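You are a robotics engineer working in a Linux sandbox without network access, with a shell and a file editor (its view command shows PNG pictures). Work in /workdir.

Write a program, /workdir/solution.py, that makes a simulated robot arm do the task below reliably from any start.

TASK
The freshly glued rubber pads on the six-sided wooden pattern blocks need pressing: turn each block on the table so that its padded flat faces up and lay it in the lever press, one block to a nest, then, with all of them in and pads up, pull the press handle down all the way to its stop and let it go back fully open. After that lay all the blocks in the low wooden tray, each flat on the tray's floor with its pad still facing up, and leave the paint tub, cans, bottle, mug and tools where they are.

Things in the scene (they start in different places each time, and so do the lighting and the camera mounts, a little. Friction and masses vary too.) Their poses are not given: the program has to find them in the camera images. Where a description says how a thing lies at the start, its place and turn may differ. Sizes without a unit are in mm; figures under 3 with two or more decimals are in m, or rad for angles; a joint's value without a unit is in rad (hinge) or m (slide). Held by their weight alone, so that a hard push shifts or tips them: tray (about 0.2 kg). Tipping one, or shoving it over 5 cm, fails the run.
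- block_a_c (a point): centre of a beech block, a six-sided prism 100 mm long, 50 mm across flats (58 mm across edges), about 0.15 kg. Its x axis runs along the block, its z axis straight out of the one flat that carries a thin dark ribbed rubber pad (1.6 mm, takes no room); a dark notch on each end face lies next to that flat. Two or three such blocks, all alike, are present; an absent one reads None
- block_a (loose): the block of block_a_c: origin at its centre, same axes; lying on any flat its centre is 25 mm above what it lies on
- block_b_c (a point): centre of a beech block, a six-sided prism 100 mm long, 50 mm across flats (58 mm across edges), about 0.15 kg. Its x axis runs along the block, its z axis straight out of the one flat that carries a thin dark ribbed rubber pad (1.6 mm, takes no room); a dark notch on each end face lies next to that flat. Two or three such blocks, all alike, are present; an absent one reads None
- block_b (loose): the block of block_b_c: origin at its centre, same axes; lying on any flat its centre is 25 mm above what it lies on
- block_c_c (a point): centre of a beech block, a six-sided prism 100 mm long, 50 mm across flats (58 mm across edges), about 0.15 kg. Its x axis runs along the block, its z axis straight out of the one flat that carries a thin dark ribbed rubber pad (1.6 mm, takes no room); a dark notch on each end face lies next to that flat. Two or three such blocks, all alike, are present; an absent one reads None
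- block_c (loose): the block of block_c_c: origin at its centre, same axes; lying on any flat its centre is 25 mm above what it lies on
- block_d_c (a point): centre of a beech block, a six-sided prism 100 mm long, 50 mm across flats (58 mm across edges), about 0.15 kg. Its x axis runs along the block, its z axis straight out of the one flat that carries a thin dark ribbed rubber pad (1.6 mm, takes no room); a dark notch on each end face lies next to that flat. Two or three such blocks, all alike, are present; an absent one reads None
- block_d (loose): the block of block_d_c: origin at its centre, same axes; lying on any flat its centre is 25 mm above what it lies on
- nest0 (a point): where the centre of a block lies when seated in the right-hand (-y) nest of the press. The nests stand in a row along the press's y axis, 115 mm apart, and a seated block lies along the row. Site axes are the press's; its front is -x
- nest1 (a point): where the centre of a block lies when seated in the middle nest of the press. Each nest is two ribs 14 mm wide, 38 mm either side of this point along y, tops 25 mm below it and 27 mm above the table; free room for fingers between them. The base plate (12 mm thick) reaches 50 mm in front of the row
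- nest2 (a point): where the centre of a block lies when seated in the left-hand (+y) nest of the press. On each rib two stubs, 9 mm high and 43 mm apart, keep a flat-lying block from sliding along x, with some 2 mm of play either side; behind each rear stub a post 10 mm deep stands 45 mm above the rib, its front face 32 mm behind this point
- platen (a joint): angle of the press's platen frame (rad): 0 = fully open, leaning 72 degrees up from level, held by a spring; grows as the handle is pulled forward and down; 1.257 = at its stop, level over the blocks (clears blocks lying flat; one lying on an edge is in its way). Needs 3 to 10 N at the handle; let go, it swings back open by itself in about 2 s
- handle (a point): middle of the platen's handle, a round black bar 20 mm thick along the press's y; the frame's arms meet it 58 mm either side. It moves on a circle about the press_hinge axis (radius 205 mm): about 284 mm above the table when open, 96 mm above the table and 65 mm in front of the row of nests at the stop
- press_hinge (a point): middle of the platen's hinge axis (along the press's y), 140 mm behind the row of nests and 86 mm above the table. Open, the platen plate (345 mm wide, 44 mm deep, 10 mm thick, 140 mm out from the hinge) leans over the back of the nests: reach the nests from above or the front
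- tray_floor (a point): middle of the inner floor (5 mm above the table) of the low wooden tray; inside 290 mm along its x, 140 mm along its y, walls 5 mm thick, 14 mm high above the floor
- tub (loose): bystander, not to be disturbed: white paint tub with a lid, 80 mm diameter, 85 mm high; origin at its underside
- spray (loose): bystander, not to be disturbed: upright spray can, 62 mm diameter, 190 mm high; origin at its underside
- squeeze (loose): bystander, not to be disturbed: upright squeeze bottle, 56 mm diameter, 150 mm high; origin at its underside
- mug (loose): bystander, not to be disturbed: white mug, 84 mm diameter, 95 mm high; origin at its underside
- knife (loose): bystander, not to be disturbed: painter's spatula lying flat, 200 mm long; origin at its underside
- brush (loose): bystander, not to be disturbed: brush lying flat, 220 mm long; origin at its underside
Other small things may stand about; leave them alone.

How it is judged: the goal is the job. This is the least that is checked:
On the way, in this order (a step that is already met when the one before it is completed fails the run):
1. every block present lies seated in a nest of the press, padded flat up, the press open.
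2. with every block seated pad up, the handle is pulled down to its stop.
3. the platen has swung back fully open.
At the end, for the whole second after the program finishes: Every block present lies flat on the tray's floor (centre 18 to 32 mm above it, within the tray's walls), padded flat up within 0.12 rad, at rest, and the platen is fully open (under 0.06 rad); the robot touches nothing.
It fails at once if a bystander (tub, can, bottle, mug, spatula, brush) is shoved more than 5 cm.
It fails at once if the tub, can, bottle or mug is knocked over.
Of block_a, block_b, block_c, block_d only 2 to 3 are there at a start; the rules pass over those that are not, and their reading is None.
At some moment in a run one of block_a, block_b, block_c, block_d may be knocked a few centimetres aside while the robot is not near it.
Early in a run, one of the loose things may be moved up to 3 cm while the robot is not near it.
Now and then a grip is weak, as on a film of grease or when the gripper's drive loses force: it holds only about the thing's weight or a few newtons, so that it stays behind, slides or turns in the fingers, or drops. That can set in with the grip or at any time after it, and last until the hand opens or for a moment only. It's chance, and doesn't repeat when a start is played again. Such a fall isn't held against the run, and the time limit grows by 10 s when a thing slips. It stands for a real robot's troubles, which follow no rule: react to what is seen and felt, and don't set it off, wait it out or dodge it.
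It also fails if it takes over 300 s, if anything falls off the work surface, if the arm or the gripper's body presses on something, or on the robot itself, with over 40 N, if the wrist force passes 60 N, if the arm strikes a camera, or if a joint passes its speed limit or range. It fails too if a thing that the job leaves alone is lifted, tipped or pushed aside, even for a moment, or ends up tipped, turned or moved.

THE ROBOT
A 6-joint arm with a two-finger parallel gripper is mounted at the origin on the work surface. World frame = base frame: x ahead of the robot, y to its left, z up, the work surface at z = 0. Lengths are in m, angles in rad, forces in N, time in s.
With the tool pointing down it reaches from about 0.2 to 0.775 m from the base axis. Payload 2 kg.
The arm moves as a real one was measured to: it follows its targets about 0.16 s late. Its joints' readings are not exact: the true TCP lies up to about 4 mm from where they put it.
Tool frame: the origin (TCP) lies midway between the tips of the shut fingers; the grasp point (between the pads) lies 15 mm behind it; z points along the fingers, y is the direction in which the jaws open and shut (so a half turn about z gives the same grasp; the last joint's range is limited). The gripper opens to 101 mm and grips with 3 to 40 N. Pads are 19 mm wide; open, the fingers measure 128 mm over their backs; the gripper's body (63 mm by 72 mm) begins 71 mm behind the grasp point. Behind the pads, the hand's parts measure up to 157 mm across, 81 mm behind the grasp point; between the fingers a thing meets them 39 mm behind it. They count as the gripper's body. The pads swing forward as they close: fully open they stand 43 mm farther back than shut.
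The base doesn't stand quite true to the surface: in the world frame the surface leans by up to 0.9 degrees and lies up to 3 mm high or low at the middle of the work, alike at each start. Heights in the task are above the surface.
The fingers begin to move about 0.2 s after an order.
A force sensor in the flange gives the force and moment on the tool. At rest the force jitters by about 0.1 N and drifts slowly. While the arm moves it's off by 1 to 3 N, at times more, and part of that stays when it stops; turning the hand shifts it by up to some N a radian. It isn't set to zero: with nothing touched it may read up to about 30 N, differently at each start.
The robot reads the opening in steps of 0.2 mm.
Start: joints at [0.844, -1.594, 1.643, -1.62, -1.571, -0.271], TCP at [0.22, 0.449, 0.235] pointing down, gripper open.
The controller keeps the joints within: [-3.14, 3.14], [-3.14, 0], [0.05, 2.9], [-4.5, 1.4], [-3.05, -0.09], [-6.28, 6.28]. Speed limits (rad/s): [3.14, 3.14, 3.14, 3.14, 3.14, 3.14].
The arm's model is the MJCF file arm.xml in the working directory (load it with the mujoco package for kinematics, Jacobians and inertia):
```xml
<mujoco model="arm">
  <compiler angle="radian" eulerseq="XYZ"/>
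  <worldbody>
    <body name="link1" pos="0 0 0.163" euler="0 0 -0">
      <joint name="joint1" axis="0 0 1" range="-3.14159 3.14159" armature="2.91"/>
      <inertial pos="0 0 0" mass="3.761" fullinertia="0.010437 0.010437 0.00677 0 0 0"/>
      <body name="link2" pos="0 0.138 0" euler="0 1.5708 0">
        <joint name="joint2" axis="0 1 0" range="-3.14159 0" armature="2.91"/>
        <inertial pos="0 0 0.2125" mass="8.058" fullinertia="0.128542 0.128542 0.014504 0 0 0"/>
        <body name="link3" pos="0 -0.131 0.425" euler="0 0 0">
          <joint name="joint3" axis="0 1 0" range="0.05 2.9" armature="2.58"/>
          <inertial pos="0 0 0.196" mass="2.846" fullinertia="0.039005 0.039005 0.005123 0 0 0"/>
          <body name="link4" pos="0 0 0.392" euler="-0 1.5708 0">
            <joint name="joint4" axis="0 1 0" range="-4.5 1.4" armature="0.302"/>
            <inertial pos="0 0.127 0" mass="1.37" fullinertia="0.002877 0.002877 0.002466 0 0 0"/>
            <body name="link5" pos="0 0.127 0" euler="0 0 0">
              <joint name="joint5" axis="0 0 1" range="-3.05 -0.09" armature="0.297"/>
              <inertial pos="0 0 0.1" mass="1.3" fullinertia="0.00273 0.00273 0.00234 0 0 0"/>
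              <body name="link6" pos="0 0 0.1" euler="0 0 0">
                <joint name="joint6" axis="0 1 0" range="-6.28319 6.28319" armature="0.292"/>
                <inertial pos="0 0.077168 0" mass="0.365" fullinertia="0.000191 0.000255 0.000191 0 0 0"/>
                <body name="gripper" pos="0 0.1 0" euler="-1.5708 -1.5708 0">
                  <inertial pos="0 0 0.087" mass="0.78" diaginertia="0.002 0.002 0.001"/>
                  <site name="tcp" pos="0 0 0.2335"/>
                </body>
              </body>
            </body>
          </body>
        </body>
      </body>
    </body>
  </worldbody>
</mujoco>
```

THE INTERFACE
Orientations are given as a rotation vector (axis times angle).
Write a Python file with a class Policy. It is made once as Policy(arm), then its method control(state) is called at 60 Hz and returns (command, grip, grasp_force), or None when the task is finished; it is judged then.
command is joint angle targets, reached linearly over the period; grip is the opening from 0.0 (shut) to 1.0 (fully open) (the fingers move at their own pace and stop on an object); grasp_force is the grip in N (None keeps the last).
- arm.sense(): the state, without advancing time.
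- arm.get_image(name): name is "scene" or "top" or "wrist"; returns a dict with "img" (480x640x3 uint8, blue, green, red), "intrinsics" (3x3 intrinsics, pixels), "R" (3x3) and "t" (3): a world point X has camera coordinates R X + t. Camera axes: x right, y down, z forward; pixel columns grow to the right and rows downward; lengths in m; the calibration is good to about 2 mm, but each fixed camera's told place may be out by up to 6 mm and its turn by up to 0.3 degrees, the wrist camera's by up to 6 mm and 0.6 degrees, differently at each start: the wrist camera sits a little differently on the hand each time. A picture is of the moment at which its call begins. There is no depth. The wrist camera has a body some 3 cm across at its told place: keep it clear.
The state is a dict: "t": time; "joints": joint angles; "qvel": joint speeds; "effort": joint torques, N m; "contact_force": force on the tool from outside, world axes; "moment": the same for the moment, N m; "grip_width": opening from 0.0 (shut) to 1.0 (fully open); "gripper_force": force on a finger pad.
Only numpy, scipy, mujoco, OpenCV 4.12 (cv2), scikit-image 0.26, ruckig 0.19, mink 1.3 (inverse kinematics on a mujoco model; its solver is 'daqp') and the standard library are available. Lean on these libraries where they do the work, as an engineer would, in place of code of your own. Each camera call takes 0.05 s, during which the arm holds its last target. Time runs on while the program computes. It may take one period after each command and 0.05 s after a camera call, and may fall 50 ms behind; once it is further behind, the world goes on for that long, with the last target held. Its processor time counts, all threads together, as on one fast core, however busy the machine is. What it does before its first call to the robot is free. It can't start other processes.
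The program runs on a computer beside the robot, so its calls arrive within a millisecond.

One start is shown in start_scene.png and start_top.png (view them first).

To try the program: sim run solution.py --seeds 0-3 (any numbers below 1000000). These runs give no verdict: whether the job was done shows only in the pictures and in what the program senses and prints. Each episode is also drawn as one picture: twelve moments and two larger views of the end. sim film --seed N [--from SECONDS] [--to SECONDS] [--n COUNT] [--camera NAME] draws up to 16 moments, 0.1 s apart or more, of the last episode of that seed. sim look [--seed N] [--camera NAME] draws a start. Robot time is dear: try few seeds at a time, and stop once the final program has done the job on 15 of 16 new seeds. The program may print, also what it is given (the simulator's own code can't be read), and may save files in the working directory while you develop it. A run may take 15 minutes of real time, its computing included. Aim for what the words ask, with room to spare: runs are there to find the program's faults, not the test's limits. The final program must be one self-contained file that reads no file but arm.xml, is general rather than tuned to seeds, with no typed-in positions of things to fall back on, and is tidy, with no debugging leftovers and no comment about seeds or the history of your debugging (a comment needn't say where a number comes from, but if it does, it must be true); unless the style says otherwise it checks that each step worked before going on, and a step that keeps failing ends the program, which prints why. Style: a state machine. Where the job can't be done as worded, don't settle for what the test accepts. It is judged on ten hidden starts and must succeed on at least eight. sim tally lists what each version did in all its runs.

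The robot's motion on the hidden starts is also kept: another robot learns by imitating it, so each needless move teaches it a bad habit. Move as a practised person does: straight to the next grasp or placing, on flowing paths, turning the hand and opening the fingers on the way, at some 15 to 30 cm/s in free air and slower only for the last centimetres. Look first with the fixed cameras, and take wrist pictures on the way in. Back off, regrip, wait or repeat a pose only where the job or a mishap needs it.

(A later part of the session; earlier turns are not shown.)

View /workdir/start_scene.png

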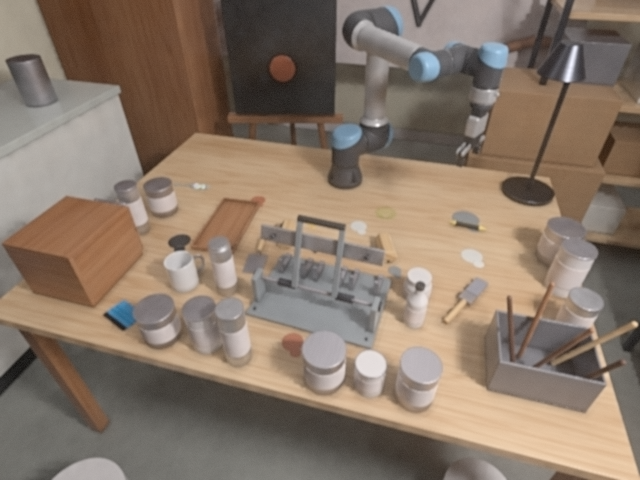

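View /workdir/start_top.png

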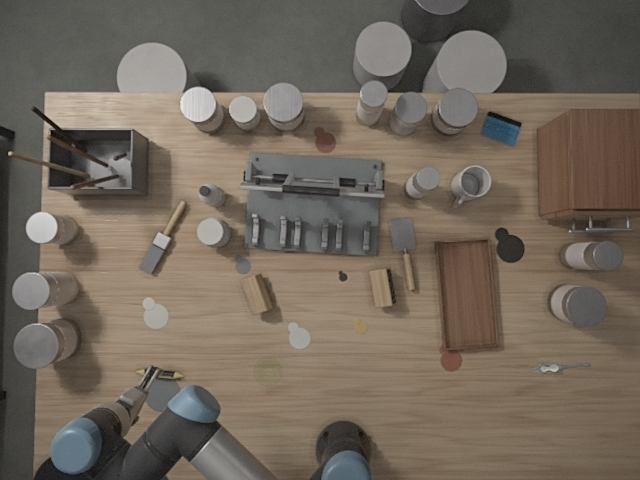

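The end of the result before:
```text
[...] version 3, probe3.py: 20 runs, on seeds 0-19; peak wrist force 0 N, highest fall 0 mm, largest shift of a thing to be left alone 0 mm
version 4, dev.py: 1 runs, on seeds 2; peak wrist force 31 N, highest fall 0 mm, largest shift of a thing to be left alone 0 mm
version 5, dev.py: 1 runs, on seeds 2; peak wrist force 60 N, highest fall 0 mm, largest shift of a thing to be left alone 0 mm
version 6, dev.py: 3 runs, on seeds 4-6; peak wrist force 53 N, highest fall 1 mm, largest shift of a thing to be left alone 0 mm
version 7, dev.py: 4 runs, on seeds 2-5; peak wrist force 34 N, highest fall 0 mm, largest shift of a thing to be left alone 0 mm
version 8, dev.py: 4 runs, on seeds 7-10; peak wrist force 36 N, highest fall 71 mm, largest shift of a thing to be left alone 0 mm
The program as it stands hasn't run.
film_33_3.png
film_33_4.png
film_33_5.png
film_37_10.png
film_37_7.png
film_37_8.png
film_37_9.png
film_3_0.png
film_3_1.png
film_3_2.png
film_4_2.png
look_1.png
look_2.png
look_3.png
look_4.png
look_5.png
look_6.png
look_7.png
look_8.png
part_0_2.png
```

```bash
cd /workdir && sed -n 314,815p p3.py
```

View /workdir/pics/film_37_7.png

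```text

def clearance(points, pose, boxes):
    """Least distance from points to boxes given in the frame of a pose; at most 30 mm."""
    local = pose[:3, :3].T @ (points - pose[:3, 3]).T
    low, high = boxes[:, 0, :, None], boxes[:, 1, :, None]
    local = local[:, ((local > low.min(0) - 0.03) & (local < high.max(0) + 0.03)).all(0)]
    return np.maximum(low - local, local - high).max(1).min(initial=0.03)


def way_out(hand):
    """Direction, per unit of height, in which the hand comes to and leaves a block."""
    direction = 0.8 * UP - hand[:3, 2]
    return direction / direction[2]


def above(hand, height):
    return shifted(hand, way_out(hand) * (height - hand[2, 3]))


def crowding(points, hand, opening):
    """Cost of the want of room for the hand at a block and on its way there."""
    boxes = hand_boxes(opening)
    room = min(clearance(points, shifted(hand, rise * way_out(hand)), boxes) for rise in (0, 0.03))
    lowest = transform(hand, box_corners(hand_boxes(2 * APOTHEM)))[..., 2].min()
    return 200 * max(0.0, 0.005 - min(room, lowest + 0.012)) + 10 * max(0.0, 0.012 - room)


def lean(hand):
    return slant(hand @ DOWN)


def reachable(hand):
    wrist = hand[:3, 3] - 0.324 * hand[:3, 2]
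    return lean(hand) < 0.95 and 0.27 < np.hypot(*wrist[:2]) < 0.8


def turning(hand, now):
    return abs(wrap(heading(hand) - heading(now)))


def rolls_needed(pose):
    return round(slant(pose) / FLAT)


def grips(pose):
    """Hand poses, in a block's frame, that can hold it, each with the grasps needed after it."""
    standing = abs(pose[2, 0]) > 0.8
    for step, flip in itertools.product(range(-5, 7), (0, np.pi)):
        later = abs(step) // 2 if step % 2 else max(1, abs(step) // 2) + 1.2    # even: across edges
        if standing:
            end = np.sign(pose[2, 0])
            yield (frame((0.02 * end, 0, 0), roll=step * LEAN) @ frame(pitch=0.75 * end)
                   @ frame(0.008 * UP, flip) @ DOWN), later
        else:
            for slide in (0, -0.016, 0.016, -0.03, 0.03):
                yield frame((slide, 0, 0), roll=step * LEAN) @ frame(yaw=flip) @ DOWN, later + 800 * slide ** 2


def choose_grasp(bench, block, now):
    """How to take a block, the hand being at a given pose now."""
    choices = []
    for grip, later in grips(block.pose):
        hand = block.pose @ grip
        if reachable(hand):
            # With the camera on the far side it sees the press as well as the block.
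            cost = later + 0.25 * turning(hand, now) + 0.15 * (1 - hand[0, 0]) + max(0.0, lean(hand) - 0.6)
            choices += [Choice(hand, opening, cost + 0.06 * k * k) for k, opening in enumerate(OPENINGS)]
    points = around(bench.obstacles(block), block.pose, 0.22)
    return cheapest(choices, lambda choice: crowding(points, choice.hand, choice.opening))


def choose_fixture_place(bench, block, grip, now, place):
    """Where to lay a held block pad up in a nest or the tray; None if this grip cannot."""
    choices = []
    if place == "nest":
        spots = [(bench.nest(y), distance(bench.nest(y), now) + 0.3 * y + 0.1) for y in NEST_Y]
        walls = [transform(other.pose, BLOCK.surface) for other in bench.others(block)]
        wanted_gap = 0.004
    else:
        tray = frame(bench.tray.pose[:3, 3], heading(bench.tray.pose))
        spots = [(tray @ frame((x, 0, TRAY_FLOOR + APOTHEM), np.pi / 2), 3 * (0.09 - x))
                 for x in np.arange(0.09, -0.1, -0.005)]
        walls = [transform(other.pose, BLOCK.surface) for other in bench.others(block)]
        wanted_gap = 0.022
    for (spot, cost), flip in itertools.product(spots, (0, np.pi)):
        hand = spot @ frame(yaw=flip) @ grip
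        from_front = hand[:3, 2] @ bench.press.pose[:3, 0] > 0.3
        if lean(hand) < 0.65 and reachable(hand) and (from_front or place == "tray"):
            choices += [Choice(hand, opening, cost + 0.3 * turning(hand, now) + 0.06 * k * k, place)
                        for k, opening in enumerate(OPENINGS)]
    points = around(bench.obstacles(block), spots[len(spots) // 2][0], 0.3)
    walls = np.vstack(walls + [np.zeros((0, 3))])

    def extra_cost(choice):
        gap = clearance(walls, choice.hand @ inverse(grip), BLOCK_BOX)
        if gap < 0.002:
            return 10.0
        return 30 * max(0.0, wanted_gap - gap) + crowding(points, choice.hand, choice.opening)

    best = cheapest(choices, extra_cost)
    return best if best is not None and best.cost < 3 else None


def choose_table_place(bench, block, grip, now):
    """Where on the table to lay a held block, rolled on, with room for the next grasp."""
    start = block.pose[:3, 3].copy()
    if start[2] > APOTHEM + 0.012 or slant(upright(block.pose)) > 0.07:
        start[2] = APOTHEM
    offsets = np.array([0, 0.012, 0.025, 0.04, 0.06, 0.08, 0.11, 0.14, 0.18, 0.23, 0.28, 0.34, 0.4])
    offsets = np.r_[-offsets[1:], offsets]
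    choices = []
    for turn in TURNS:
        hand = turn @ grip
        if lean(hand) > 0.95:
            continue
        kept = heading(now) - heading(hand)
        for yaw in (kept, np.pi * round(kept / np.pi)):
            base = frame(start, yaw) @ hand
            cost = max(1, rolls_needed(turn)) + 0.1 * (yaw != kept) + 0.25 * abs(yaw - kept)
            for dx, dy in itertools.product(offsets[np.abs(offsets) < 0.25], offsets):
                if 0.33 < start[0] + dx < 0.6 or dx == dy == 0:
                    moved = base.copy()
                    moved[:2, 3] += dx, dy
                    choices.append(Choice(moved, OPENINGS[0], cost + 4 * np.hypot(dx, dy)))
    points = bench.obstacles(block)

    def extra_cost(choice):
        pose = choice.hand @ inverse(grip)
        near = around(points, pose, 0.2)
        gap = clearance(near, upright(pose), BLOCK_BOX)
        if gap < 0 or not reachable(choice.hand):
            return 10.0
        following = min((pose @ frame(roll=roll) @ frame(yaw=np.pi * (grip[0, 0] < 0)) @ DOWN
                         for roll in LEAN + FLAT * np.arange(6)),
                        key=lambda hand: lean(hand) + 0.1 * hand[:3, 2] @ pose[:3, 2])
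        return (60 * max(0.0, 0.012 - gap) + 2 * (not reachable(following))
                + crowding(near, choice.hand, choice.opening) + crowding(near, following, choice.opening))

    return cheapest(choices, extra_cost)


def travel_height(points, start, end, opening, holding):
    """The lowest height at which the hand crosses from above one pose to above another with room."""
    boxes = np.vstack([hand_boxes(opening)] + [BLOCK_BOX] * holding)
    points = points[points[:, 2] > 0.065]
    heights = TRAVEL_HEIGHT + np.array([0, 0.02, 0.045, 0.075])
    for height in heights:
        if all(clearance(points, pose, boxes) > 0.012
               for pose in between(above(start, height), above(end, height), 9)[1:-1]):
            break
    return height


# ---------------------------------------------------------------- motion

def coordinates(hand, near_yaw):
    """A hand pose as x, y, z, yaw, pitch and tilt; the yaw near a given one, within the wrist's range."""
    yaw, pitch, tilt = Rotation.from_matrix((hand @ DOWN)[:3, :3]).as_euler("ZYX")
    yaw = near_yaw + wrap(yaw - near_yaw)
    return np.r_[hand[:3, 3], yaw if abs(yaw) < 4.8 else wrap(yaw), pitch, tilt]


def hand_pose(values):
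    return frame(values[:3], *values[3:]) @ DOWN


def between(start, end, count):
    first = coordinates(start, 0.0)
    return [hand_pose(values) for values in np.linspace(first, coordinates(end, first[3]), count)]


class Motion:
    """The hand's target as a sum of jerk-limited strokes; overlapping strokes round the corners."""

    SPEED, ACCELERATION, JERK = 0.28, 0.9, 4.5
    LEVERS = np.array([0.19, 0.26, 0.26])      # length that counts for a radian of yaw, pitch, tilt

    def __init__(self, hand):
        self.origin = self.end = coordinates(hand, 0.0)
        self.strokes, self.clock = [], 0.0

    @property
    def goal(self):
        return hand_pose(self.end)

    @property
    def time_left(self):
        return max([start + profile.duration - self.clock for start, profile, _ in self.strokes] + [0.0])

    def add_path(self, path, length, speed, overlap):
        """Add a stroke: path(s) is its displacement at s = 0..1.  It starts so long before the others end."""
        limits = ruckig.InputParameter(1)
        limits.target_position = [1.0]
        limits.max_velocity = [speed / length]
        limits.max_acceleration = [self.ACCELERATION / length]
        limits.max_jerk = [self.JERK / length]
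        profile = ruckig.Trajectory(1)
        ruckig.Ruckig(1).calculate(limits, profile)
        self.strokes.append((self.clock + max(0.0, self.time_left - overlap), profile, path))
        self.end = self.end + path(1.0)

    def add(self, hand, overlap=np.inf, speed=SPEED):
        """Add a straight stroke from the present goal to a new one."""
        change = coordinates(hand, self.end[3]) - self.end
        length = max(np.linalg.norm(change[:3]), np.abs(change[3:] * self.LEVERS).max(), 1e-4)
        self.add_path(lambda s: s * change, length, speed, overlap)

    def advance(self, seconds):
        self.clock += seconds
        values, running = 0.0, []
        for start, profile, path in self.strokes:
            if self.clock >= start + profile.duration:
                self.origin = self.origin + path(1.0)
                continue
            running.append((start, profile, path))
            if self.clock > start:
                values = values + path(profile.at_time(self.clock - start)[0][0])
        self.strokes = running
        return self.origin + values

    def give(self, offset):
        """Shift the whole motion."""
        self.origin, self.end = (values + np.r_[offset, 0, 0, 0] for values in (self.origin, self.end))

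    def halt(self, hand=None):
        """Stop at the present target, or at a given pose."""
        now = self.advance(0.0)
        self.origin = self.end = now if hand is None else coordinates(hand, now[3])
        self.strokes = []


class Robot:
    """The arm's kinematics, gripper, force sensor and cameras."""

    JOINT_SPEED = 2.5

    def __init__(self, arm):
        self.arm = arm
        self.model = mujoco.MjModel.from_xml_path("arm.xml")
        self.data = mujoco.MjData(self.model)
        self.target = mink.Configuration(self.model)
        self.task = mink.FrameTask("tcp", "site", position_cost=1.0, orientation_cost=1.0)
        self.limits = [mink.ConfigurationLimit(self.model, min_distance_from_limits=0.03)]
        self.opening, self.grip_force = FULL_OPENING, BLOCK_FORCE
        self.camera_fix = np.eye(4)
        self.motion = self.force_zero = None
        self.commanded, self.behind = 0.0, False

    def sense(self, state):
        self.time = state["t"]
        self.width = state["grip_width"] * FULL_OPENING
        self.squeeze = state["gripper_force"]
        self.data.qpos[:] = state["joints"]
        mujoco.mj_kinematics(self.model, self.data)
        tool = np.eye(4)
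        tool[:3] = np.c_[self.data.site("tcp").xmat.reshape(3, 3), self.data.site("tcp").xpos]
        self.hand = tool @ frame(-HOLD * UP)
        if self.motion is None:
            self.target.update(np.array(state["joints"]))
            self.motion, self.force_zero = Motion(self.hand), np.array(state["contact_force"])
        self.force = state["contact_force"] - self.force_zero

    def rezero(self, share):
        """Take a share of the force now read as the sensor's own error."""
        self.force_zero += share * self.force

    def command(self):
        """The next period's command; the motion makes up for a camera call, and waits for a capped joint."""
        elapsed, self.commanded = np.clip(self.time - self.commanded, PERIOD, 3 * PERIOD), self.time
        tool = hand_pose(self.motion.advance(0.0 if self.behind else elapsed)) @ frame(HOLD * UP)
        self.task.set_target(mink.SE3.from_matrix(tool))
        before = self.target.q
        for _ in range(2):
            step = mink.solve_ik(self.target, [self.task], 1.0, "daqp", 1e-6, limits=self.limits)
            self.target.integrate_inplace(step, 1.0)
        step = self.target.q - before
        excess = np.abs(step).max() / (self.JOINT_SPEED * PERIOD)
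        self.behind = excess > 1
        if self.behind:
            self.target.update(before + step / excess)
        return self.target.q, self.opening / FULL_OPENING, self.grip_force

    def wrist_view(self):
        self.sense(self.arm.sense())
        view = View(self.arm.get_image("wrist"))
        view.pose = view.pose @ self.camera_fix
        view.hidden[400:] = 1
        view.hidden = view.masked(transform(self.hand, solid) for solid in hand_solids(self.width))
        return view

    def calibrate(self, view):
        """Find how the wrist camera really sits from its picture of the open gripper."""
        fit = fit_edges(view, OPEN_HAND, self.hand, [0.004] * 3 + [0.005] * 3,
                        np.zeros_like(view.hidden), axes=view.pose)
        if fit.score < 0.55:
            raise Failure("the wrist camera does not show the open gripper")
        self.camera_fix = inverse(view.pose) @ self.hand @ inverse(fit.pose) @ view.pose
        view.pose = view.pose @ self.camera_fix

    def fixed_view(self, name, shift=(0, 0, 0)):
        """A fixed camera's picture with the arm masked out."""
        view = View(self.arm.get_image(name))
        view.pose = shifted(view.pose, shift)
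        joints = self.data.xpos
        elbow = joints[2] + 0.425 * self.data.xmat[2].reshape(3, 3)[:, 2]
        chain = [joints[0], joints[1], joints[2], elbow, *joints[3:]]
        ball = np.array([p for p in itertools.product((-1, 0, 1), repeat=3) if any(p)], float)
        ball *= 0.075 / np.linalg.norm(ball, axis=1)[:, None]
        links = [np.vstack([a + ball, b + ball]) for a, b in itertools.pairwise(chain)]
        hand = transform(self.hand, box_corners(hand_boxes(FULL_OPENING))).reshape(-1, 1, 3) + ball / 4
        view.hidden = view.masked(links + [hand.reshape(-1, 3)])
        return view


# ---------------------------------------------------------------- the state machine

class Mishap(Exception):
    """A step went wrong in a way that the robot can recover from."""


class Policy:
    """Each state is a generator that yields once a period and returns the next state."""

    MAX_GRASPS = 12                # of one block
    MAX_MISHAPS = 10
    MAX_PULLS = 4
    AJAR = 0.02                    # platen angle at which the handle is taken and let go

    def __init__(self, arm):
        cv2.setNumThreads(1)
        self.robot = Robot(arm)
        self.bench = None
        self.destination = "nest"
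        self.block = None          # the block being worked on
        self.grip = None           # the hand's pose in that block's frame while it is held
        self.choice = None         # the grasp or place that the hand is heading for
        self.handle_error = np.zeros(3)
        self.mishaps = self.pulls = 0
        self.steps = self.run()

    def control(self, state):
        self.robot.sense(state)
        return None if next(self.steps, True) else self.robot.command()

    def run(self):
        state = self.survey
        while state is not None:
            try:
                state = yield from state()
                if self.mishaps > self.MAX_MISHAPS:
                    raise Failure("too many mishaps")
            except Mishap as mishap:
                self.count_mishap(mishap)
                state = self.recover
            except Failure as failure:
                self.report(f"giving up: {failure}")
                state = None

    def count_mishap(self, message):
        self.mishaps += 1
        self.report(message)

    def report(self, message):
        print(f"{self.robot.time:.1f} s: {message}")

    @property
    def motion(self):
        return self.robot.motion

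    # ------------------------------------------------------------ waiting and watching

    def tick(self, free=True):
        """Let a period pass, watching for a fall and, in free air, for a collision."""
        yield
        robot = self.robot
        if self.grip is not None:
            self.block.pose = robot.hand @ inverse(self.grip)
            if robot.width < 0.044:
                raise Mishap("the block slipped out of the fingers")
        if free:
            if np.linalg.norm(robot.force) > 15:
                raise Mishap("the hand met something")
            if np.linalg.norm(robot.force) < 6:
                robot.rezero(0.1)

    def travel(self, until=0.0):
        """Follow the motion until only so much of its time is left."""
        while self.motion.time_left > until:
            yield from self.tick()

    def wait(self, seconds, done=lambda: False):
        deadline = self.robot.time + seconds
        while self.robot.time < deadline and not done():
            yield from self.tick(free=False)

    def give_way(self):
        """Let a period pass, yielding to any strain on the hand."""
        force = self.robot.force
        self.motion.give(GIVE * PERIOD * (force - force.clip(-4, 4)).clip(-20, 20))
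        yield

    def close_fingers(self, widest):
        """Give way to the closing fingers until they stand still on something no wider than given."""
        robot, widths = self.robot, []
        deadline = robot.time + 1.5
        while robot.time < deadline and (len(widths) < 5 or robot.width > widest or np.ptp(widths[-5:]) > 0.0005):
            widths.append(robot.width)
            yield from self.give_way()

    def look(self, target=None, just_laid=False):
        """Take a wrist picture and measure the blocks in it; say whether the target was found."""
        view, bench = self.robot.wrist_view(), self.bench
        found = None
        if target is not None:
            found = bench.measure_block(view, target, just_laid)
            if found is False or found is None and just_laid:
                found = bench.search_block(view, target, 0.13)
        yield from self.check_others(view, target)
        return found

    def check_others(self, view, target):
        for block in self.bench.others(target):
            self.bench.check_block(view, block)
            yield from self.tick(free=False)

    def cross_to(self, end, hover=None):
        """Rise from where the hand is and cross to above a pose."""
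        start = self.motion.goal
        height = travel_height(self.bench.obstacles(self.block), start, end, self.robot.width,
                               self.grip is not None)
        if start[2, 3] < height - 0.01:
            self.motion.add(above(start, height))
        self.motion.add((hover or above)(end, height), overlap=0.45)
        return height

    # ------------------------------------------------------------ states

    def survey(self):
        """Find everything before the first move."""
        robot = self.robot
        self.bench = Bench(robot.fixed_view("top"), robot.fixed_view("scene"))
        view = robot.wrist_view()
        robot.calibrate(view)
        yield from self.check_others(view, None)
        return self.decide

    def decide(self):
        """Pick the next block, or the next part of the job."""
        yield from ()
        bench, now = self.bench, self.motion.goal
        if any(block.lost for block in bench.blocks):
            return self.search
        waiting = [block for block in bench.blocks if block.place != self.destination]
        if not waiting:
            return self.reach_handle if self.destination == "nest" else self.finish
        options = []
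        for block in waiting:
            choice = choose_grasp(bench, block, now)
            if choice is not None:
                detour = choice.cost - max(0, rolls_needed(block.pose) - 1)
                if detour < 6:
                    options.append((detour + 3 * distance(block.pose, now), block, choice))
        if not options:
            raise Failure("there is no room to grasp the blocks that are left")
        _, self.block, self.choice = min(options, key=lambda option: option[0])
        self.block.grasps += 1
        if self.block.grasps > self.MAX_GRASPS:
            raise Failure(f"a block is not in place after {self.MAX_GRASPS} grasps")
        return self.swing if self.can_swing() else self.reach

    def can_swing(self):
        """Whether the open fingers can turn about the block straight to its next grasp."""
        now, choice = self.motion.goal, self.choice
        if distance(now, choice.hand) > 0.035 or turning(choice.hand, now) > 0.3 or not self.block.pad_known:
            return False
        points = around(self.bench.obstacles(None), now, 0.22)
        boxes = hand_boxes(choice.opening)
        return all(clearance(points, pose, boxes) > 0.002 for pose in between(now, choice.hand, 7)[1:-1])

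    def swing(self):
        """Lean the open hand over to the block's other side."""
        self.robot.opening = self.choice.opening
        self.motion.add(self.choice.hand)
        return (yield from self.close_in())

    def hover(self, hand, height):
        """Where to be before going down to a block: upright over its end if the pad is still to be found."""
        if self.block.pad_known:
            return above(hand, height)
        return frame((*hand[:2, 3], height), heading(hand)) @ frame((0.03, 0, 0)) @ DOWN

    def reach(self):
        """Cross to the block, measuring it on the way."""
        block = self.block
        height = self.cross_to(self.choice.hand, self.hover)
        for time_left in (0.6, 0.42, 0.15, 0.0):
            yield from self.travel(time_left)
            if time_left == 0:
                yield from self.wait(0.2)
            found = yield from self.look(block)
            if found and block.pad_known:
                break
```

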